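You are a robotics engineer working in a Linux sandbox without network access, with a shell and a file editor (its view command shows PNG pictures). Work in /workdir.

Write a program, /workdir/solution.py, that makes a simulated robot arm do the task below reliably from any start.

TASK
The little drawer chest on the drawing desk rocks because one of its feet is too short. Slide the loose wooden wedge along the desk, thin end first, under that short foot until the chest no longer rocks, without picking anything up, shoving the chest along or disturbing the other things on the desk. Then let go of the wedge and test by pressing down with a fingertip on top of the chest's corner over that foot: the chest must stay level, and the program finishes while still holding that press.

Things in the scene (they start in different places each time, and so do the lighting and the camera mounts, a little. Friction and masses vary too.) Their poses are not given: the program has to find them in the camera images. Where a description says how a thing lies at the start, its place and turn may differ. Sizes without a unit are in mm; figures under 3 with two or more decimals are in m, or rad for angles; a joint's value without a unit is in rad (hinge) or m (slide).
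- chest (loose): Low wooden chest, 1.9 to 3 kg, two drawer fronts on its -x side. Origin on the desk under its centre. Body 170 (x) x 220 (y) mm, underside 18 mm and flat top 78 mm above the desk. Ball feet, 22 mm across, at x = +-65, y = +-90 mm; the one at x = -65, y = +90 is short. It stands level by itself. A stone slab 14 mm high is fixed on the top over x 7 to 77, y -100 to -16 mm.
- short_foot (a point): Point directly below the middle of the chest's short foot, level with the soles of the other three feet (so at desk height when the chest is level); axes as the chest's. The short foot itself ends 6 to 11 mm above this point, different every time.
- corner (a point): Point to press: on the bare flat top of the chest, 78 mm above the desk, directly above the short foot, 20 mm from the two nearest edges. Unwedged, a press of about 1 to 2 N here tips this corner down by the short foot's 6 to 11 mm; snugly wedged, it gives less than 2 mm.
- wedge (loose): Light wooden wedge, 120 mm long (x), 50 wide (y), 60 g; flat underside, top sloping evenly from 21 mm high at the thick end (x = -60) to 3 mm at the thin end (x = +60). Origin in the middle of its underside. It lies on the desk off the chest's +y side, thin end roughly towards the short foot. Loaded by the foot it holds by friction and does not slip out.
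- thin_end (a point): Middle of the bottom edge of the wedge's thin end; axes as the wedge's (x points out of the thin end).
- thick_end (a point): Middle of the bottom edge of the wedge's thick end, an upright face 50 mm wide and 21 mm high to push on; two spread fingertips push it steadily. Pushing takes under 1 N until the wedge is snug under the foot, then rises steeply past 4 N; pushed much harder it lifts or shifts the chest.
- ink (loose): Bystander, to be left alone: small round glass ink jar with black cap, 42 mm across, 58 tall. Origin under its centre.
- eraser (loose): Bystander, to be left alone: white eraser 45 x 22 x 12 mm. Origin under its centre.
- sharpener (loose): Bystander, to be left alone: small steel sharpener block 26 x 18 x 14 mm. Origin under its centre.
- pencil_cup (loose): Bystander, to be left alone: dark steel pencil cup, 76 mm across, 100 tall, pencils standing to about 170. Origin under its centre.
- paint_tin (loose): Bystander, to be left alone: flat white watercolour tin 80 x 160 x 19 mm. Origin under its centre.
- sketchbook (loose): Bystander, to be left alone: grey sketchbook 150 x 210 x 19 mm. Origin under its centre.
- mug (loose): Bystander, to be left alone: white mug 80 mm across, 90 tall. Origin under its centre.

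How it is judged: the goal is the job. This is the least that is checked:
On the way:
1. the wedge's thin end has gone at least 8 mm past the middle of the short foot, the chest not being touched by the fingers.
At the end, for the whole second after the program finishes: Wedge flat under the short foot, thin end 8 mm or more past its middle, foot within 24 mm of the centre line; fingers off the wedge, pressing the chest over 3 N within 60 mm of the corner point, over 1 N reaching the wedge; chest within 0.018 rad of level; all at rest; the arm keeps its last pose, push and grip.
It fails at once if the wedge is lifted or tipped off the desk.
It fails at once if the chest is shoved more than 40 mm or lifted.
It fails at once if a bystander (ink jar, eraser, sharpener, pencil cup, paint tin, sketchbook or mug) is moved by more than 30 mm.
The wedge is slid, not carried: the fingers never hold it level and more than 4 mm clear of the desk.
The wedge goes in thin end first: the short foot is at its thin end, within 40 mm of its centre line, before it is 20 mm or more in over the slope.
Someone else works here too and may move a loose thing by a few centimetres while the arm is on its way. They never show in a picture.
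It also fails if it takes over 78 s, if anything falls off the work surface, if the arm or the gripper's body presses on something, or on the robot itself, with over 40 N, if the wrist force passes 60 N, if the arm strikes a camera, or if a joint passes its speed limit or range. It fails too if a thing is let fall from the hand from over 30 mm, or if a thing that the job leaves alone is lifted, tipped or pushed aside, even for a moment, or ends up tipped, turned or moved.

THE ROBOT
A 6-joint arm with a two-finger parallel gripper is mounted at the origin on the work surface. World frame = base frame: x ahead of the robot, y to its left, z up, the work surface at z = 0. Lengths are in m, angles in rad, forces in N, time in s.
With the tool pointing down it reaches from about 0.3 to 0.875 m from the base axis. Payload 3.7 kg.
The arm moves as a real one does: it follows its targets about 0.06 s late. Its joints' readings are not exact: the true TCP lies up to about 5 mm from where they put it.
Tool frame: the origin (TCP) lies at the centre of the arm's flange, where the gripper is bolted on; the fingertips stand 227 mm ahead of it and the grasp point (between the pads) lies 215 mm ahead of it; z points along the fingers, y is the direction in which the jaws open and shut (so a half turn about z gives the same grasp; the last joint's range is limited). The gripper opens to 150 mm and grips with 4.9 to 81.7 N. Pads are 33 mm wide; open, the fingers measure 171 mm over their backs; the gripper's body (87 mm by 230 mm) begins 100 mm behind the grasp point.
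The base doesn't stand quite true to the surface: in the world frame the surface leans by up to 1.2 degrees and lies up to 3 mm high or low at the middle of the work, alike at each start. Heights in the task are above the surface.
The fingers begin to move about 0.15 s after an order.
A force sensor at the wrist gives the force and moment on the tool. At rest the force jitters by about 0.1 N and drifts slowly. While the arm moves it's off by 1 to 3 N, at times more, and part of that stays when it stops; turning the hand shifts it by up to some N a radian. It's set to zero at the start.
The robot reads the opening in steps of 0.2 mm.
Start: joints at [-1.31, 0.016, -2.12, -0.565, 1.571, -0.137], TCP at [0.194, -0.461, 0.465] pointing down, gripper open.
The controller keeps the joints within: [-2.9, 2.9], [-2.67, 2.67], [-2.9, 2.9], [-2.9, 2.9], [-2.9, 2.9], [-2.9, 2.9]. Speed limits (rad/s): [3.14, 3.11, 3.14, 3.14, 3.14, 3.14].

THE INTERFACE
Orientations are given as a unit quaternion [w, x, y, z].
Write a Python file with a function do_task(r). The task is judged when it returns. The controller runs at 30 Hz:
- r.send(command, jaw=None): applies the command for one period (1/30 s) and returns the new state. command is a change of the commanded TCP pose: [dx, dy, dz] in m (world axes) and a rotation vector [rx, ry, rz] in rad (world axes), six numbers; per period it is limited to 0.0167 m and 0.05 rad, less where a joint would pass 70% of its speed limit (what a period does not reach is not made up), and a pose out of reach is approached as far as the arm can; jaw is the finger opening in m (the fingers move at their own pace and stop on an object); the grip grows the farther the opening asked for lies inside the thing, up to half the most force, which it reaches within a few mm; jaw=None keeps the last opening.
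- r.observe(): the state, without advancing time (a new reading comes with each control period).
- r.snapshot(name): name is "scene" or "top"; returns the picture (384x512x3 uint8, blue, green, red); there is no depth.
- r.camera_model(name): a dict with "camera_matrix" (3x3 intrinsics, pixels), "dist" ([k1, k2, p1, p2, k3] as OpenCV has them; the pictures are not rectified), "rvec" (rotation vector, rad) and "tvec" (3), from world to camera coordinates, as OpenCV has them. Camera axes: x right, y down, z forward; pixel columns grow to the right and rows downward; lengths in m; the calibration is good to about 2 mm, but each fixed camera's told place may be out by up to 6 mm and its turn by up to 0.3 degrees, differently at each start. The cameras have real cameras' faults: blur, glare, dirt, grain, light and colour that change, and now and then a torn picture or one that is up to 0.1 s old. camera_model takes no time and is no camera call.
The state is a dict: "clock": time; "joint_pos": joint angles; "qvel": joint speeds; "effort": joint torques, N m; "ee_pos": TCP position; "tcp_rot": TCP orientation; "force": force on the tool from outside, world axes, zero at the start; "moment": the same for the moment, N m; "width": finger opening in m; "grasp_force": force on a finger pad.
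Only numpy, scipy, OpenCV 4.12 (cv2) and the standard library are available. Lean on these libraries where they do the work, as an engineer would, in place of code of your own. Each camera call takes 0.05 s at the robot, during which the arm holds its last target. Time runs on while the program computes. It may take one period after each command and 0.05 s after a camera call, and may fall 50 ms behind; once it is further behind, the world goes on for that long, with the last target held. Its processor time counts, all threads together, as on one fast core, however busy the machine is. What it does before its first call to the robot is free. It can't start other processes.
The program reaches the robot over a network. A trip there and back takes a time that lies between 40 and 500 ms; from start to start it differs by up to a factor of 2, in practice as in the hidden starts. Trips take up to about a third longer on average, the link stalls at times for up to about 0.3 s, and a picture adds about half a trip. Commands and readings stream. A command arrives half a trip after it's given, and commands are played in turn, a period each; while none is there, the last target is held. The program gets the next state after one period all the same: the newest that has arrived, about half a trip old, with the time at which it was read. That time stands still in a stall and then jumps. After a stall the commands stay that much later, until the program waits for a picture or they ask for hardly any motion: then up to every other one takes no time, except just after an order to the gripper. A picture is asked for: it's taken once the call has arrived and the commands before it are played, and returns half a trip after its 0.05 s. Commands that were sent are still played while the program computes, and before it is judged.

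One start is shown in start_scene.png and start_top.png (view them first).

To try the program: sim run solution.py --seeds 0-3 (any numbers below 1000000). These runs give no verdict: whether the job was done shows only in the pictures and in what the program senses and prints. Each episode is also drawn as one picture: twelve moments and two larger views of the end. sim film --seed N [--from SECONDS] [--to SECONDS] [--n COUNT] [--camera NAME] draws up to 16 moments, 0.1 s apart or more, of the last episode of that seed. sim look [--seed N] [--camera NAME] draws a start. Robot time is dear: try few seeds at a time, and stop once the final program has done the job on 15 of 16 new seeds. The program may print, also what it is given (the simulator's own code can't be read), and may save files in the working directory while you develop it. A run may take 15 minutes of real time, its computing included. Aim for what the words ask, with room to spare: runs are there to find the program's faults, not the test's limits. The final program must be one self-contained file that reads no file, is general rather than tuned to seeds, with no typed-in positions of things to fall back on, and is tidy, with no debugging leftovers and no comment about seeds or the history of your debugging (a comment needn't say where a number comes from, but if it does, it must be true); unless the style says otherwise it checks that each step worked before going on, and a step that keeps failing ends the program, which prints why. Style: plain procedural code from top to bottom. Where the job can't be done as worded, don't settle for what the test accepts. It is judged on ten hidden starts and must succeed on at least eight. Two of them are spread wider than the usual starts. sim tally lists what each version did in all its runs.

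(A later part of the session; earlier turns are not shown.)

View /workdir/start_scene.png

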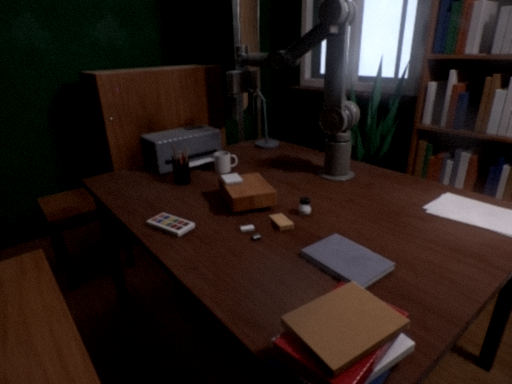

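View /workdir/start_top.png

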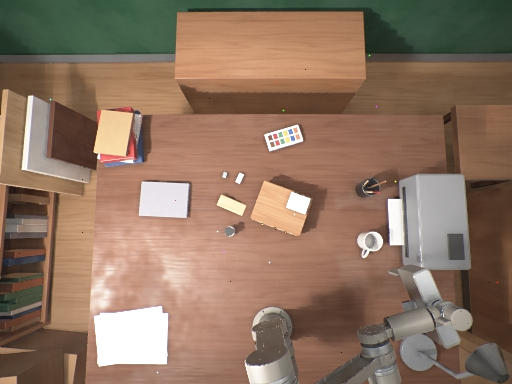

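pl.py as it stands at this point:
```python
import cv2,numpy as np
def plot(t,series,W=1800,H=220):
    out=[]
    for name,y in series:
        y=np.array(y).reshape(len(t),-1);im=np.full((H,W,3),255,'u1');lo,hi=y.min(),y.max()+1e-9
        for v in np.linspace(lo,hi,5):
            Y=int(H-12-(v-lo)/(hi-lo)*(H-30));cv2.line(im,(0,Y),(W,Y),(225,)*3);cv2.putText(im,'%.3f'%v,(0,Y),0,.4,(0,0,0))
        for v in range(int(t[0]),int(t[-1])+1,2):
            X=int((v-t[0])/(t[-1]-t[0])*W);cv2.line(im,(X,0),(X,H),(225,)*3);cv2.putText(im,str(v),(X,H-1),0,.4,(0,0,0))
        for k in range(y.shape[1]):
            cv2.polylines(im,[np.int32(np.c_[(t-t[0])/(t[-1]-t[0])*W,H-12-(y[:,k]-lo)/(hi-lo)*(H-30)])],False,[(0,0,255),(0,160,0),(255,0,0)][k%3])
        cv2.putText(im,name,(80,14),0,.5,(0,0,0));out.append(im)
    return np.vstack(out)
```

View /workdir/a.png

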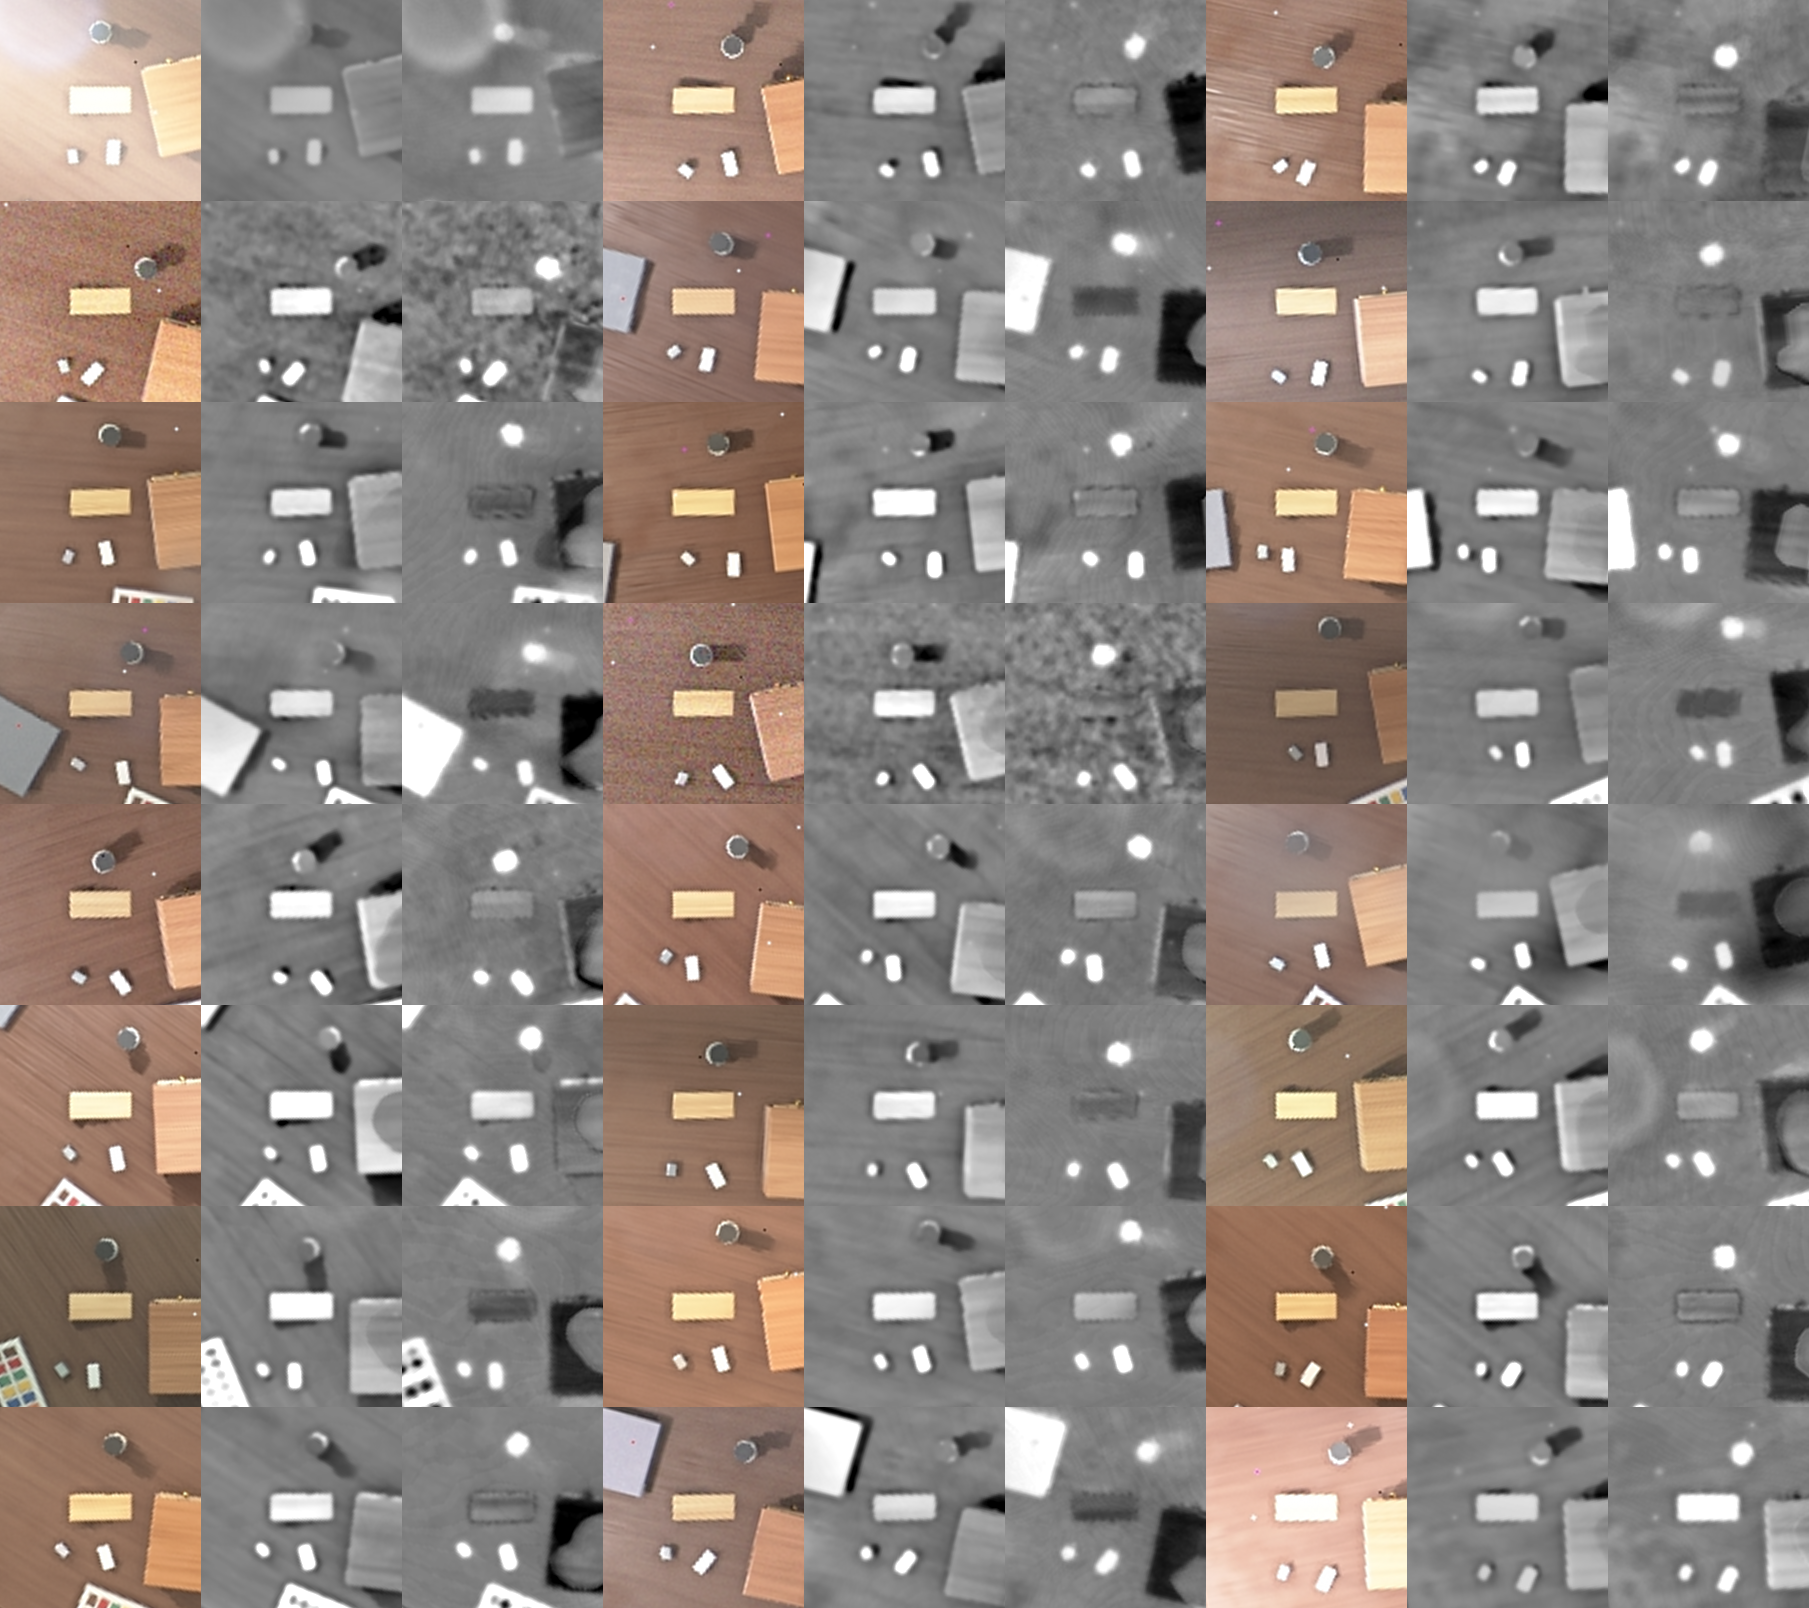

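```bash
cd /workdir; cat > solution.py <<'E'
"""Slide the wedge under the chest's short foot, then test the corner with a press.

The top camera finds chest, wedge and bystanders. The fingers pinch the wedge's sides and swivel it
on the desk until it points at the foot, let go, and push on its thick end until the force rises.
Poses are (x, y, yaw) on the desk; the hand's pose is (x, y, fingertip height, yaw), pointing down.
"""
import itertools

import cv2
import numpy as np
from scipy.optimize import least_squares

RATE = 30
FINGER_LENGTH = .227
FINGER_THICKNESS = .0105
PAD_HALF = .0165
DOWN = np.array([0., 0., -1.])

WEDGE_HALF = .06
WEDGE_WIDTH = .05
WEDGE_MASS_CENTRE = np.array([-.015, 0.])
CHEST_HEIGHT = .078
FOOT = np.array([-.065, .09])

SAFE_HEIGHT = .12       # fingertips clear the chest and the ink jar
RUN_UP = .025           # from thin end to foot once the wedge is lined up
MAX_MISS = .012         # the push can take out this much error in the wedge's aim
PUSH_OPENING = .018
SNUG_FORCE = 3.
PRESS_FORCE = 7.
ATTEMPTS = 3

# Outlines in the things' own frames, counter-clockwise seen from above.
CHEST_TOP = np.array([[-85, -110, 78], [85, -110, 78], [85, 110, 78], [-85, 110, 78], [-85, -110, 78]]) / 1000
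SLAB_TOP = np.array([[7, -100, 92], [77, -100, 92], [77, -16, 92], [7, -16, 92], [7, -100, 92]]) / 1000
WEDGE_TOP = np.array([[-60, -25, 21], [60, -25, 3], [60, 25, 3], [-60, 25, 21], [-60, -25, 21]]) / 1000
TAIL_TOP = np.array([[-10, 25, 13.5], [-60, 25, 21], [-60, -25, 21], [-10, -25, 13.5]]) / 1000

# A model pairs outlines with blue, green, red weights under which they are lighter than their surroundings.
CHEST = [(CHEST_TOP, np.float32([-.6, .5, .7])), (SLAB_TOP, np.float32([1, 0, 0]))]
WEDGE = [(WEDGE_TOP, np.float32([0, .7, .3]))]
WEDGE_TAIL = [(TAIL_TOP, np.float32([0, .7, .3]))]


# ---------------------------------------------------------------- geometry

def heading(angle):
    return np.array([np.cos(angle), np.sin(angle)])


def bearing(vector):
    return np.arctan2(vector[1], vector[0])


def wrap(angle, period=2 * np.pi):
    return (angle + period / 2) % period - period / 2


def to_world(pose, points):
    """World coordinates of points (x, y or x, y, z) given in the frame of pose."""
    out = np.array(points, float)
    c, s = heading(pose[2])
    out[..., :2] = out[..., :2] @ np.array([[c, s], [-s, c]]) + pose[:2]
    return out


def to_local(pose, points):
    c, s = heading(pose[2])
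    return (points - pose[:2]) @ np.array([[c, -s], [s, c]])


def foot_on_wedge(chest, wedge):
    """How far the thin end is past the foot, and how far the foot is off the centre line."""
    along, across = to_local(wedge, to_world(chest, FOOT))
    return WEDGE_HALF - along, across


def same_pose(a, b):
    return np.linalg.norm(a[:2] - b[:2]) < .004 and abs(wrap(a[2] - b[2])) < .06


# ---------------------------------------------------------------- vision

def sample(picture, cam, points):
    """The picture's values at a 2D array of world points."""
    pixels, _ = cv2.projectPoints(points.reshape(-1, 3), cam["rvec"], cam["tvec"], cam["camera_matrix"], cam["dist"])
    pixels = pixels.reshape(*points.shape[:2], 2).astype(np.float32)
    return cv2.remap(picture, pixels, None, cv2.INTER_CUBIC, borderMode=cv2.BORDER_REPLICATE)


def level_grid(centre, n, cell, height):
    axis = np.arange(-n, n + 1) * cell
    x, y = np.meshgrid(axis + centre[0], axis + centre[1])
    return np.dstack([x, y, np.full_like(x, height)])


def search(picture, cam, model, centre, radius, yaws):
    """Coarse pose near centre at which all sides of the model's rectangles show contrast."""
    cell = .003
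    m = int(radius / cell)
    n = m + int(1.3 * np.abs(model[0][0]).max() / cell) + 3
    views = [cv2.GaussianBlur(sample(picture @ weights, cam, level_grid(centre, n, cell, outline[:, 2].mean())), (0, 0), 1)
             for outline, weights in model]
    best_score, best_pose = -np.inf, None
    for yaw in yaws:
        turn = cv2.getRotationMatrix2D((n, n), np.degrees(yaw), 1)
        score = 0
        for (outline, _), view in zip(model, views):
            view = cv2.warpAffine(view, turn, view.shape, borderMode=cv2.BORDER_REPLICATE)
            (x0, y0), (x1, y1) = np.rint(outline[[0, 2], :2] / cell).astype(int)
            xm, ym = (x0 + x1) // 2, (y0 + y1) // 2
            gx = cv2.blur(cv2.Sobel(view, cv2.CV_32F, 1, 0, scale=.25), (1, (y1 - y0) | 1))
            gy = cv2.blur(cv2.Sobel(view, cv2.CV_32F, 0, 1, scale=.25), ((x1 - x0) | 1, 1))
            for gradient, sign, x, y in (gx, 1, x0, ym), (gx, -1, x1, ym), (gy, 1, xm, y0), (gy, -1, xm, y1):
                side = sign * gradient[n + y - m:n + y + m + 1, n + x - m:n + x + m + 1]
                score = score + np.log(np.clip(side, 0, 60) + 3)
        _, top, _, (i, j) = cv2.minMaxLoc(score)
        if top > best_score:
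            best_score = top
            best_pose = np.r_[to_world(np.r_[centre, yaw], [(i - m) * cell, (j - m) * cell]), yaw]
    return best_pose


def find_edges(picture, cam, model, pose):
    """For each short piece of outline: its place and normal on the model, the edge seen nearby, its contrast."""
    across = np.arange(-10, 11) * .001
    rows = []
    for outline, weights in model:
        grey = picture @ weights
        for a, b in zip(outline, outline[1:]):
            length = np.linalg.norm((b - a)[:2])
            normal = np.array([b[1] - a[1], a[0] - b[0], 0]) / length
            pieces = int(length / .012)
            points = a + np.linspace(.005, length - .005, 4 * pieces)[:, None] * (b - a) / length
            profile = sample(grey, cam, to_world(pose, points[:, None] + across[:, None] * normal))
            profile = profile.reshape(pieces, 4, -1).mean(1)
            drop = profile[:, :-4] - profile[:, 4:]
            contrast = drop.max(1)
            peak = np.maximum(drop - .6 * contrast[:, None], 0) + 1e-9
            shift = peak @ across[2:-2] / peak.sum(1)
            points = points.reshape(pieces, 4, 3).mean(1)
            seen = to_world(pose, points + shift[:, None] * normal)
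            rows.append((points[:, :2], np.tile(normal[:2], (pieces, 1)), seen[:, :2], contrast))
    return [np.concatenate(column) for column in zip(*rows)]


def refine(picture, cam, model, pose):
    """Fit the model to the picture's edges; returns the pose and the share of the outline that matches."""
    for _ in range(3):
        points, normals, seen, contrast = find_edges(picture, cam, model, pose)
        weight = np.clip(contrast / max(.6 * np.percentile(contrast, 60), 6), 0, 1) ** 2

        def misses(p):
            return ((to_local(p, seen) - points) * normals).sum(1)

        pose = least_squares(lambda p: np.r_[weight * misses(p), (p - pose) * [.2, .2, .01]], pose,
                             loss="cauchy", f_scale=.0015, x_scale=[1, 1, 10]).x
    return pose, np.mean((np.abs(misses(pose)) < .003) & (weight > .3))


def find_chest(picture, cam, last):
    if last is None:
        coarse = search(picture, cam, CHEST, (.56, 0), .33, np.radians(np.arange(0, 360, 4)))
    else:
        coarse = search(picture, cam, CHEST, last[:2], .08, last[2] + np.radians(np.arange(-30, 31, 3)))
    return refine(picture, cam, CHEST, coarse)


def find_wedge(picture, cam, chest):
    yaws = chest[2] + np.radians(np.arange(-150, -29, 4))
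    return refine(picture, cam, WEDGE, search(picture, cam, WEDGE, to_world(chest, FOOT + [0, .13]), .1, yaws))


def look(r, last_chest=None, pushed_wedge=None):
    """Chest, wedge and a picture, from two pictures that agree; a pushed wedge is found by its thick end."""
    cam = r.camera_model("top")
    earlier = []
    for _ in range(5):
        picture = r.snapshot("top").astype(np.float32)
        chest, chest_share = find_chest(picture, cam, last_chest)
        if pushed_wedge is None:
            wedge, wedge_share = find_wedge(picture, cam, chest)
        else:
            starts = [np.r_[to_world(pushed_wedge, [x, 0]), pushed_wedge[2]] for x in (0, -.01, .01)]
            wedge, wedge_share = max((refine(picture, cam, WEDGE_TAIL, p) for p in starts), key=lambda fit: fit[1])
        if chest_share < .35 or wedge_share < .55:
            continue
        last_chest = chest
        for other_chest, other_wedge, other_picture in earlier:
            if same_pose(chest, other_chest) and same_pose(wedge, other_wedge):
                return chest, wedge, (picture + other_picture) / 2
        earlier.append((chest, wedge, picture))
    raise RuntimeError("the chest and the wedge cannot be made out in the top pictures")


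def still_there(r, wedge):
    """Whether the part of the wedge that the arm leaves in sight is where it was."""
    pose, share = refine(r.snapshot("top").astype(np.float32), r.camera_model("top"), WEDGE, wedge)
    return share > .25 and same_pose(pose, wedge)


def clearance_map(picture, cam, wedge):
    """A function giving the distance from points to the nearest bystander; all are less red than the desk."""
    n, cell = 120, .002
    clean = cv2.medianBlur(picture.astype(np.uint8), 3)
    ratio = np.log((cv2.GaussianBlur(clean.astype(np.float32), (0, 0), .7) + 10) / (cv2.medianBlur(clean, 61) + np.float32(10)))
    grid = level_grid(wedge[:2], n, cell, .02)
    taken = sample(ratio[..., 0] - ratio[..., 2], cam, grid) > .11
    taken &= (np.abs(to_local(wedge, grid[..., :2])) > [WEDGE_HALF + .005, WEDGE_WIDTH / 2 + .005]).any(-1)
    taken = cv2.morphologyEx(taken.astype(np.uint8), cv2.MORPH_OPEN, np.ones((6, 6), np.uint8))
    distance = cv2.distanceTransform(1 - taken, cv2.DIST_L2, 5) * cell

    def clearance(points):
        index = np.clip(np.rint((points - wedge[:2]) / cell).astype(int) + n, 0, 2 * n)
        return distance[index[..., 1], index[..., 0]].min()

    return clearance


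# ---------------------------------------------------------------- planning

def rim(half_length, half_width):
    """Points along both long sides of a rectangle."""
    return np.array(list(itertools.product(np.linspace(-half_length, half_length, 9), (-half_width, half_width))))


def plan_pinch(wedge, clearance):
    """Pose and opening with which the fingers pass farthest from both the wedge and the bystanders."""
    options = []
    for along, across, opening in itertools.product(np.arange(-.055, 0, .01), np.arange(-.012, .013, .003),
                                                    np.arange(.064, .089, .004)):
        pinch = np.r_[to_world(wedge, [along, across]), wedge[2]]
        inside = (opening - WEDGE_WIDTH) / 2 - abs(across)
        outside = clearance(to_world(pinch, rim(PAD_HALF, opening / 2 + FINGER_THICKNESS)))
        score = min(inside, outside - .003) + .1 * min(outside, .03) - .1 * abs(along + .035)
        options.append((score, pinch, opening, min(inside, outside)))
    _, pinch, opening, room = max(options, key=lambda option: option[0])
    if room < .002:
        raise RuntimeError("no room for the fingers beside the wedge")
    return pinch, opening


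def plan_swivel(chest, wedge, pinch, clearance):
    """Where to take the pinch so that the wedge points at the foot, keeping away from the bystanders."""
    foot = to_world(chest, FOOT)
    along = to_local(wedge, pinch[:2])[0]
    square = chest[2] - np.pi / 2
    direct = wrap(bearing(foot - pinch[:2]) - square)
    held = np.r_[rim(PAD_HALF, WEDGE_WIDTH / 2 + FINGER_THICKNESS + .005), rim(WEDGE_HALF, WEDGE_WIDTH / 2) - [along, 0]]
    options = []
    for slant in np.linspace(-.3, .3, 25):
        aim = pinch[2] + wrap(square + slant - pinch[2])
        goal = np.r_[foot - (RUN_UP + WEDGE_HALF - along) * heading(aim), aim]
        room = min(clearance(to_world(pose, held)) for pose in np.linspace(pinch, goal, 7)[1:])
        options.append((min(room, .025) - .02 * abs(slant - direct / 2), goal))
    return max(options, key=lambda option: option[0])[1]


# ---------------------------------------------------------------- motion
# hand is the commanded pose of the fingertips; step() keeps it up to date.

def tips(state):
    return state["ee_pos"] + FINGER_LENGTH * DOWN


def step(r, hand, change=(0, 0, 0, 0), jaw=None):
    hand += change
    return r.send([*change[:3], 0, 0, change[3]], jaw)


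def move(r, hand, xy, height, yaw=None, speed=.3, jaw=None):
    """Straight, smooth move at the given peak speed; yaw counts up to half turns."""
    change = np.r_[xy, height, hand[3]] - hand
    if yaw is not None:
        change[3] = wrap(yaw - hand[3], np.pi)
    distance = np.linalg.norm(change[:3])
    duration = max(np.pi / 2 * max(distance / speed, abs(change[3]) / (3 * speed)), 2 * np.sqrt(distance), .2)
    progress = (1 - np.cos(np.linspace(0, np.pi, int(duration * RATE) + 2))) / 2
    for share in np.diff(progress):
        step(r, hand, share * change, jaw)


def settle(r, hand):
    """Wait until the readings show the arm at rest on its target."""
    for _ in range(3 * RATE):
        state = step(r, hand)
        if np.linalg.norm(tips(state) - hand[:3]) < .001 and np.abs(state["qvel"]).max() < .01:
            return state
    raise RuntimeError("the arm does not reach its target")


def resting_force(r, hand, wait=0.):
    """Mean force once the readings have advanced by wait seconds."""
    until = r.observe()["clock"] + wait
    while step(r, hand)["clock"] < until:
        pass
    return np.mean([step(r, hand)["force"] for _ in range(6)], axis=0)


def set_jaw(r, hand, opening, expected):
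    """Order an opening; returns whether the fingers come to rest at the expected one."""
    steady = 0
    for _ in range(2 * RATE):
        steady = steady + 1 if abs(step(r, hand, jaw=opening)["width"] - expected) < .002 else 0
        if steady == 6:
            return True
    return False


def creep(r, hand, direction, distance, speed, zero, force):
    """Advance until the resistance holds above force; returns the state at its onset, or None.

    The command never gets far ahead of the readings, which bounds the force if the link stalls.
    """
    start, state = hand[:3].copy(), r.observe()
    resistance = []
    while (hand[:3] - start) @ direction < distance:
        lead = (hand[:3] - tips(state)) @ direction
        state = step(r, hand, np.r_[direction, 0] * speed / RATE * (lead < .5 * speed + .0008))
        resistance.append((zero - state["force"]) @ direction)
        if len(resistance) > 2 and min(resistance[-2:]) > force / 2:
            if (zero - resting_force(r, hand, .45)) @ direction > force:
                return state
            resistance = []
    return None


def stand_aside(r, hand, wedge):
    """Lift the hand and swing it to the left, out of the top camera's way."""
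    move(r, hand, hand[:2], SAFE_HEIGHT)
    move(r, hand, .5 * heading(bearing(wedge) + .6), SAFE_HEIGHT, speed=.45)
    settle(r, hand)


# ---------------------------------------------------------------- the steps of the job

def lower_beside_wedge(r, hand, desk):
    """Feel the way down past the wedge; returns the desk's height, or None if something is in the way."""
    settle(r, hand)
    zero = resting_force(r, hand)
    clear = .007 if desk is None else desk + .004
    if creep(r, hand, DOWN, hand[2] - clear, .006, zero, 4.) is not None:
        return None
    if desk is None:
        touch = creep(r, hand, DOWN, .022, .003, zero, 3.)
        if touch is None:
            raise RuntimeError("the fingertips do not find the desk")
        desk = tips(touch)[2]
        move(r, hand, hand[:2], desk + .004)
    return desk


def line_up(r, hand, chest, wedge, picture):
    """Swivel the wedge to point at the foot; returns chest, wedge, the camera's offset and the desk's height."""
    desk, offset = None, np.zeros(2)
    for attempt in range(ATTEMPTS):
        clearance = clearance_map(picture, r.camera_model("top"), wedge)
        pinch, opening = plan_pinch(wedge, clearance)
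        goal = plan_swivel(chest, wedge, pinch, clearance)
        move(r, hand, pinch[:2] + offset, SAFE_HEIGHT, pinch[2], .45, opening)
        move(r, hand, hand[:2], .028 + (desk or 0))
        settle(r, hand)

        pinched = False
        if attempt == 0 and not still_there(r, wedge):
            print("the wedge is not seen where it was")
        elif (height := lower_beside_wedge(r, hand, desk)) is None:
            print("a finger met something on the way down")
        else:
            desk = height
            pinched = set_jaw(r, hand, WEDGE_WIDTH - .002, WEDGE_WIDTH)
            if pinched:
                move(r, hand, goal[:2] + offset, hand[2], goal[2], .08)
            else:
                print("the fingers did not close on the wedge's sides")
            if not set_jaw(r, hand, WEDGE_WIDTH + .012, WEDGE_WIDTH + .012):
                raise RuntimeError("the fingers do not let go of the wedge")

        stand_aside(r, hand, wedge)
        chest, wedge, picture = look(r, chest)
        depth, miss = foot_on_wedge(chest, wedge)
        print(f"thin end {-depth * 1000:.0f} mm before the foot, aim {miss * 1000:.0f} mm off")
        if pinched:
            # The pinch left the wedge centred under the hand, which shows the camera's sideways error.
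            sideways = to_local(wedge, goal[:2] + offset)[1]
            if abs(sideways) < .02:
                offset = sideways * heading(wedge[2] + np.pi / 2)
            if abs(miss) < MAX_MISS:
                return chest, wedge, offset, desk
    raise RuntimeError("the wedge could not be lined up with the foot")


def push_home(r, hand, chest, wedge, offset, desk):
    """Push on the thick end until the wedge is snug; returns where the wedge should then be."""
    foot = to_world(chest, FOOT)
    aim = bearing(foot - to_world(wedge, WEDGE_MASS_CENTRE))
    forward = heading(aim)
    depth, _ = foot_on_wedge(chest, wedge)

    def hand_at(wedge_depth):
        return foot + offset + (wedge_depth - 2 * WEDGE_HALF - PAD_HALF) * forward

    move(r, hand, hand_at(depth - .017), SAFE_HEIGHT, aim, .45, PUSH_OPENING)
    move(r, hand, hand[:2], desk + .028)
    settle(r, hand)
    zero = resting_force(r, hand)
    if creep(r, hand, DOWN, .02, .008, zero, 4.) is not None:
        raise RuntimeError("something is in the way behind the wedge")

    # The foot cannot bear on the first 20 mm of the slope, and bears by 54 mm at the latest.
    start = max(.006, depth - .012)
    move(r, hand, hand_at(start), hand[2], speed=.03)
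    settle(r, hand)
    zero = resting_force(r, hand)
    snug = creep(r, hand, np.r_[forward, 0], .07 - start, .004, zero, SNUG_FORCE)
    if snug is None:
        raise RuntimeError("the wedge went all the way in without meeting the foot")
    pushed = np.r_[tips(r.observe())[:2] - offset + (WEDGE_HALF + PAD_HALF) * forward, aim]
    move(r, hand, hand[:2] - .012 * forward, hand[2], speed=.05)
    return pushed


def press_corner(r, hand, corner, desk):
    """Press on the corner and keep pressing; returns whether it held firm."""
    move(r, hand, corner, SAFE_HEIGHT, speed=.45, jaw=0.)
    top = desk + CHEST_HEIGHT
    move(r, hand, corner, top + .006)
    settle(r, hand)
    zero = resting_force(r, hand, .2)
    touch = creep(r, hand, DOWN, .02, .002, zero, 2.)
    if touch is None:
        return False
    for _ in range(8):
        force = (resting_force(r, hand, .45) - zero)[2]
        if abs(force - PRESS_FORCE) < 2:
            height = tips(r.observe())[2]
            give = tips(touch)[2] - height
            print(f"pressing with {force:.1f} N: the corner gave {give * 1000:.1f} mm "
                  f"and is {(height - desk) * 1000:.1f} mm above the desk")
            return give < .0015 and abs(height - top) < .005
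        move(r, hand, corner, hand[2] + (force - PRESS_FORCE) * 7e-5)
    raise RuntimeError("the press does not settle at its force")


def wedge_the_chest(r):
    state = r.observe()
    _, x, y, _ = state["tcp_rot"]
    hand = np.r_[tips(state), 2 * np.arctan2(y, x)]
    chest, wedge, picture = look(r)

    # Come in high, choosing the half turn that keeps the last joint in the middle of its range.
    azimuth = bearing(wedge) + .3
    yaw = azimuth + wrap(wedge[2] - azimuth, np.pi)
    turn = wrap(yaw - hand[3] - np.pi / 2) + np.pi / 2
    move(r, hand, (hand[:2] + wedge[:2]) / 2, hand[2], hand[3] + turn / 2, .45)
    move(r, hand, wedge[:2], SAFE_HEIGHT, yaw, .45)

    # Things may have been moved meanwhile.
    stand_aside(r, hand, wedge)
    chest, wedge, picture = look(r, chest)
    chest, wedge, offset, desk = line_up(r, hand, chest, wedge, picture)

    for _ in range(2):
        pushed = push_home(r, hand, chest, wedge, offset, desk)
        stand_aside(r, hand, wedge)
        chest, wedge, _ = look(r, chest, pushed)
        depth, miss = foot_on_wedge(chest, wedge)
        print(f"snug with the thin end {depth * 1000:.0f} mm past the foot, the foot {miss * 1000:.0f} mm off centre")
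        if depth < .01 or abs(miss) > .02:
            raise RuntimeError("the wedge is not properly under the foot")
        offset = offset + pushed[:2] - wedge[:2]
        if press_corner(r, hand, to_world(chest, FOOT) + offset, desk):
            return
        move(r, hand, hand[:2], SAFE_HEIGHT)
    raise RuntimeError("the corner still gives under the press")


def do_task(r):
    try:
        wedge_the_chest(r)
        print("done: the chest stands firm")
    except RuntimeError as error:
        print("stopped:", error)
E
cat > wrap.txt <<'E'


import pickle as _p, time as _t
_real=do_task
class _R:
    def __init__(s,r): s.r=r;s.log=[];s.shots=[];s.cam=r.camera_model('top')
    def send(s,c,jaw=None):
        st=s.r.send(c,jaw);s.log.append((st,np.array(c)));return st
    def observe(s): return s.r.observe()
    def camera_model(s,n): return s.r.camera_model(n)
    def snapshot(s,n):
        im=s.r.snapshot(n);s.shots.append((s.r.observe()['clock'],im));return im
_look=look
_looks=[]
def look(r,*a):
    o=_look(r,*a);_looks.append((r.observe()['clock'],o));print('   t=%.1f'%r.observe()['clock'],'chest',o[0].round(4),'wedge',o[1].round(4),(np.array(foot_on_wedge(o[0],o[1]))*1000).round(1));return o
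_ph=push_home
def push_home(r,hand,c,w,o,d):
    print('   offset',(o*1000).round(1),'desk %.1f'%(d*1000));return _ph(r,hand,c,w,o,d)
_pc=press_corner
def press_corner(r,hand,c,d):
    print('   offset',((c-to_world(_looks[-1][1][0],FOOT))*1000).round(1));return _pc(r,hand,c,d)
def do_task(r):
    R=_R(r);_looks.clear()
    try:_real(R)
    finally:_p.dump((R.cam,R.log,R.shots,_looks),open('d/r%d.pkl'%(_t.time()*1000),'wb'))
E
cat > v3.py <<'E'
import pickle,glob,sys
from pl import *
P=[]
for f in sorted(glob.glob('d/r*'))[-int(sys.argv[1]):]:
    cam,log,shots,looks=pickle.load(open(f,'rb'))
    t=np.array([s['clock'] for s,_ in log]);g=lambda k:np.array([s[k] for s,_ in log])
    P.append(plot(t,[('F',g('force')),('z',np.clip(g('ee_pos')[:,2]-.227,-1,.13)),('w, grip/500',np.c_[g('width'),g('grasp_force')/500])],H=260))
cv2.imwrite('a.png',np.vstack(P))
E
cat solution.py wrap.txt > dev.py; sim run dev.py --seeds 13 ; sim run dev.py --seeds 16; python3 v3.py 2
```

View /workdir/a.png

```text
seed 13: ran (61.87 s, 0.37 s of it while the program computed)
  peaks (forces smoothed over 0.04 s; joint_speed as a share of its limit): {'wrist_N': 21.59, 'joint_speed': 0.27}
  printed:
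       t=1.1 chest [ 0.6465 -0.0564  6.1318] wedge [0.6394 0.1725 4.7669] [-67.5 -50.6]
       t=7.3 chest [ 0.6463 -0.0564  6.1348] wedge [0.6393 0.1723 4.7742] [-67.1 -51.9]
       t=26.6 chest [ 0.6463 -0.0563  6.1332] wedge [0.6152 0.1257 4.4515] [-25.6   2.4]
    thin end 26 mm before the foot, aim 2 mm off
       offset [-5.   1.3] desk -3.2
       t=45.3 chest [ 0.6465 -0.0564  6.1332] wedge [ 0.6047  0.0798 -1.8248] [21.5  0.7]
    snug with the thin end 22 mm past the foot, the foot 1 mm off centre
       offset [-6.9 -5.5]
    pressing with 7.9 N: the corner gave 0.1 mm and is 74.9 mm above the desk
    done: the chest stands firm
seed 13 drawn, picture: /workdir/pics/film_7_13.png
1 run
seed 16: ran (62.67 s, 0.62 s of it while the program computed)
  peaks (forces smoothed over 0.04 s; joint_speed as a share of its limit): {'wrist_N': 19.49, 'joint_speed': 0.28}
  printed:
       t=0.8 chest [ 0.6192 -0.2205  6.1899] wedge [0.5532 0.017  4.3975] [-71.8  53.1]
       t=6.2 chest [ 0.6193 -0.2204  6.1876] wedge [0.5533 0.0172 4.3971] [-71.7  53.3]
       t=24.5 chest [ 0.6192 -0.2204  6.1877] wedge [ 0.5654 -0.0396  4.6855] [-25.  -0.]
    thin end 25 mm before the foot, aim -0 mm off
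       offset [ 2.3 -0.1] desk -5.4
       t=46.0 chest [ 0.6194 -0.2206  6.1889] wedge [ 0.5633 -0.1073 -1.6121] [42.4  0.6]
    snug with the thin end 42 mm past the foot, the foot 1 mm off centre
       offset [2.6 1.3]
    pressing with 7.2 N: the corner gave 0.1 mm and is 75.2 mm above the desk
    done: the chest stands firm
seed 16 drawn, picture: /workdir/pics/film_8_16.png
1 run
```

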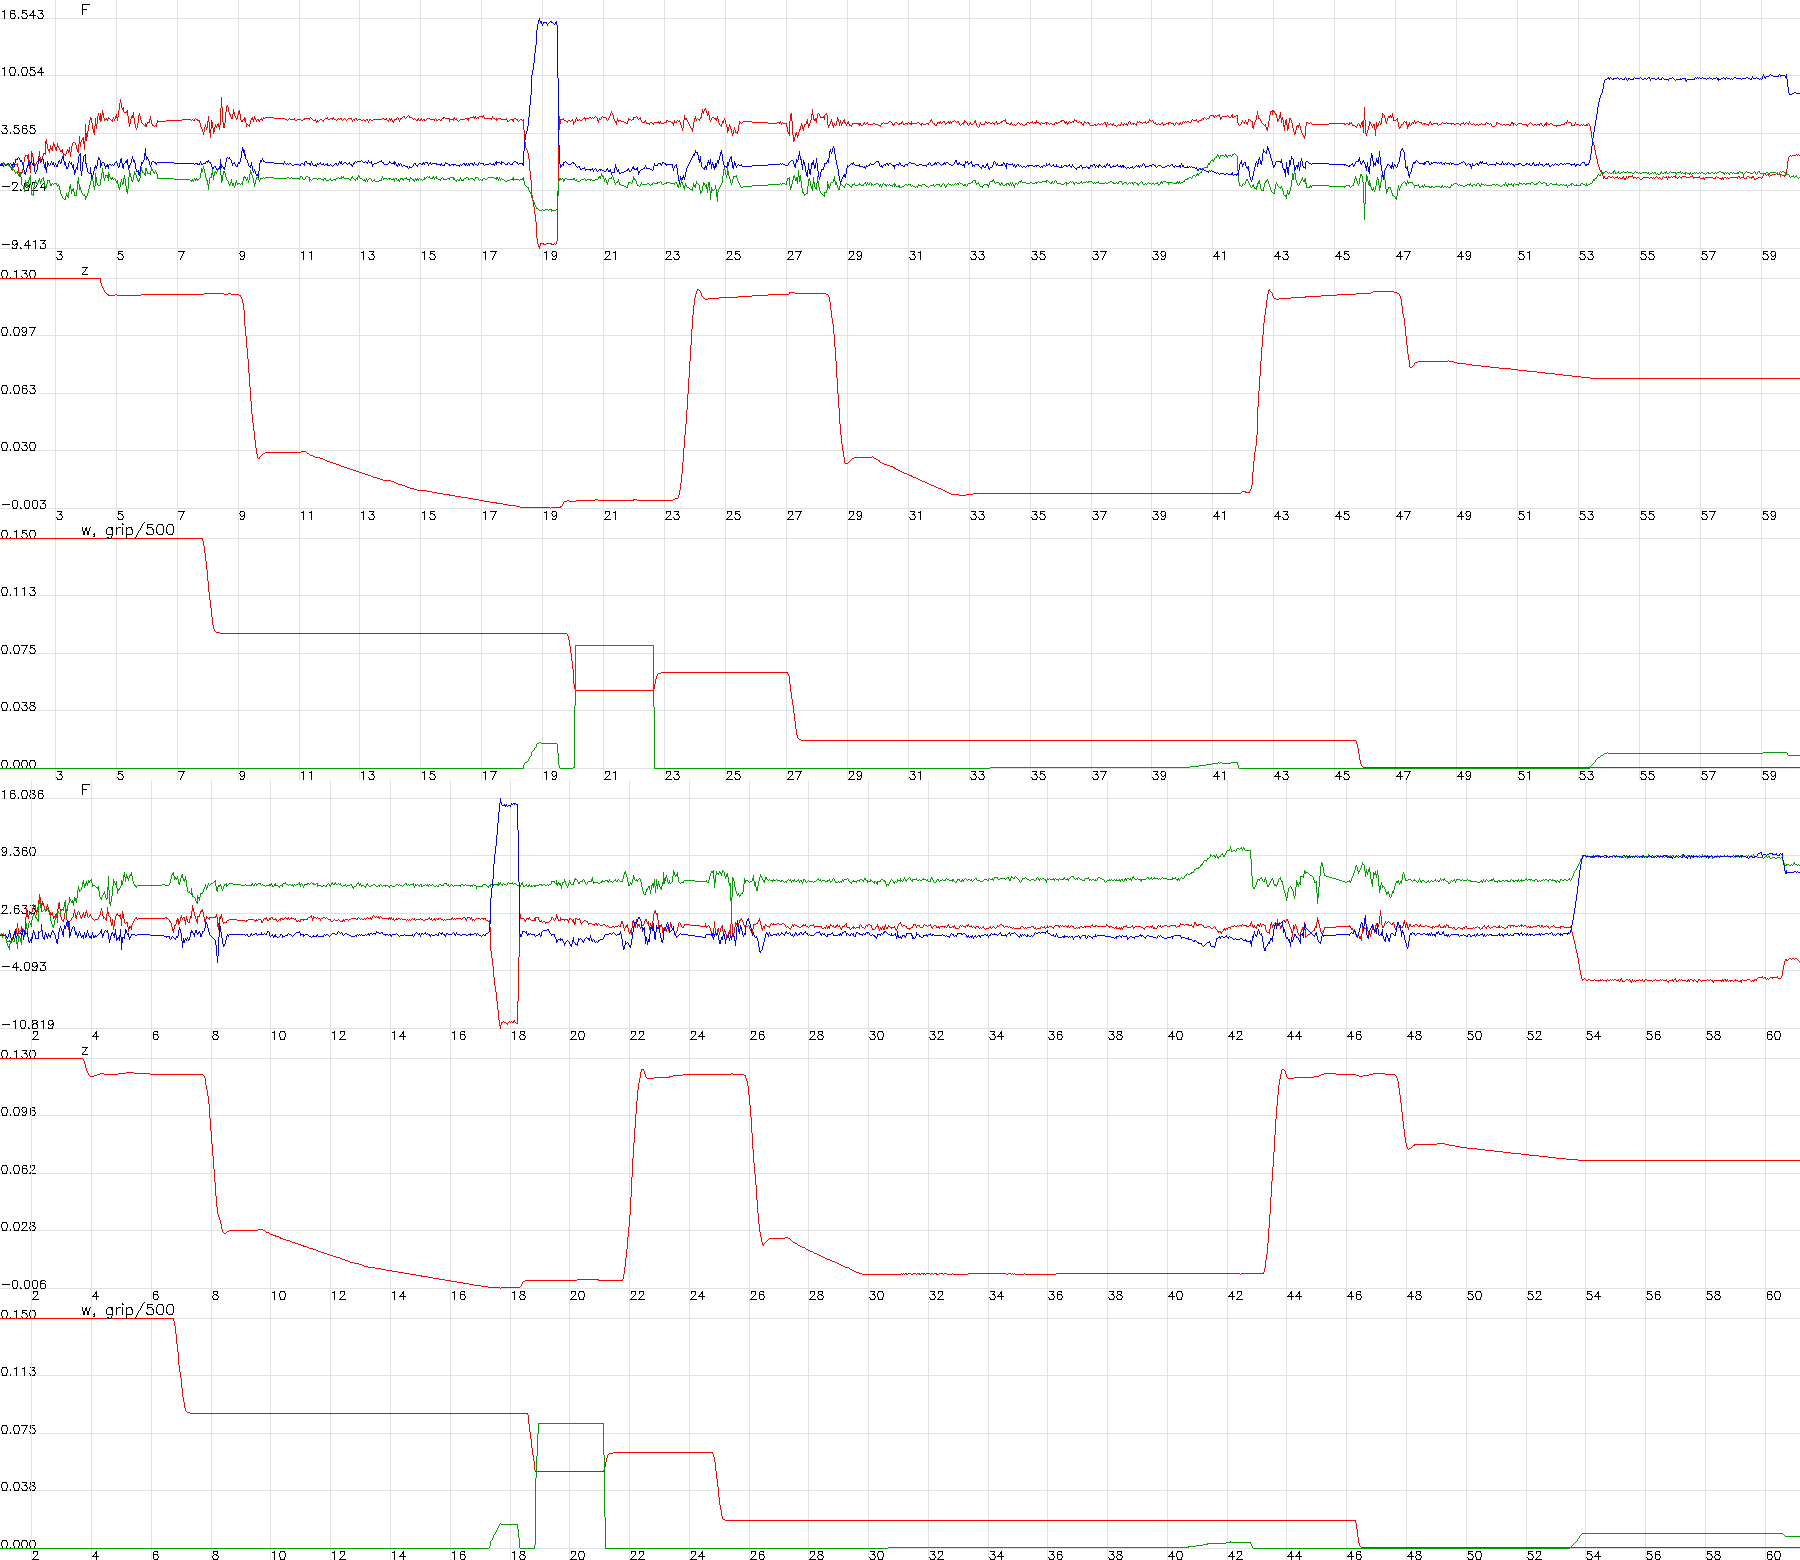

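```bash
cd /workdir; cat > v4.py <<'E'
import pickle,glob,sys
from pl import *
P=[]
for f in sorted(glob.glob('d/r*'))[-int(sys.argv[1]):]:
    cam,log,shots,looks=pickle.load(open(f,'rb'))
    t=np.array([s['clock'] for s,_ in log]);g=lambda k:np.array([s[k] for s,_ in log])
    a=(t>looks[-2][0]+5)&(t<looks[-1][0]-2); b=t>looks[-1][0]+2.2
    d=np.array([np.cos(looks[-1][1][1][2]),np.sin(looks[-1][1][1][2]),0]);F=g('force');G=g('grasp_force')
    P.append(np.hstack([plot(t[a],[('push,z,pad',np.c_[-(F[a]-F[a][:30].mean(0))@d,(F[a]-F[a][:30].mean(0))[:,2],2*G[a]])],900,240),plot(t[b],[('press z, x, pad',np.c_[(F[b]-F[b][20:40].mean(0))[:,[2,0]],2*G[b]])],900,240)]))
cv2.imwrite('b.png',np.vstack(P))
E
python3 v4.py 2
```

View /workdir/b.png

View /workdir/pics/film_8_16.png

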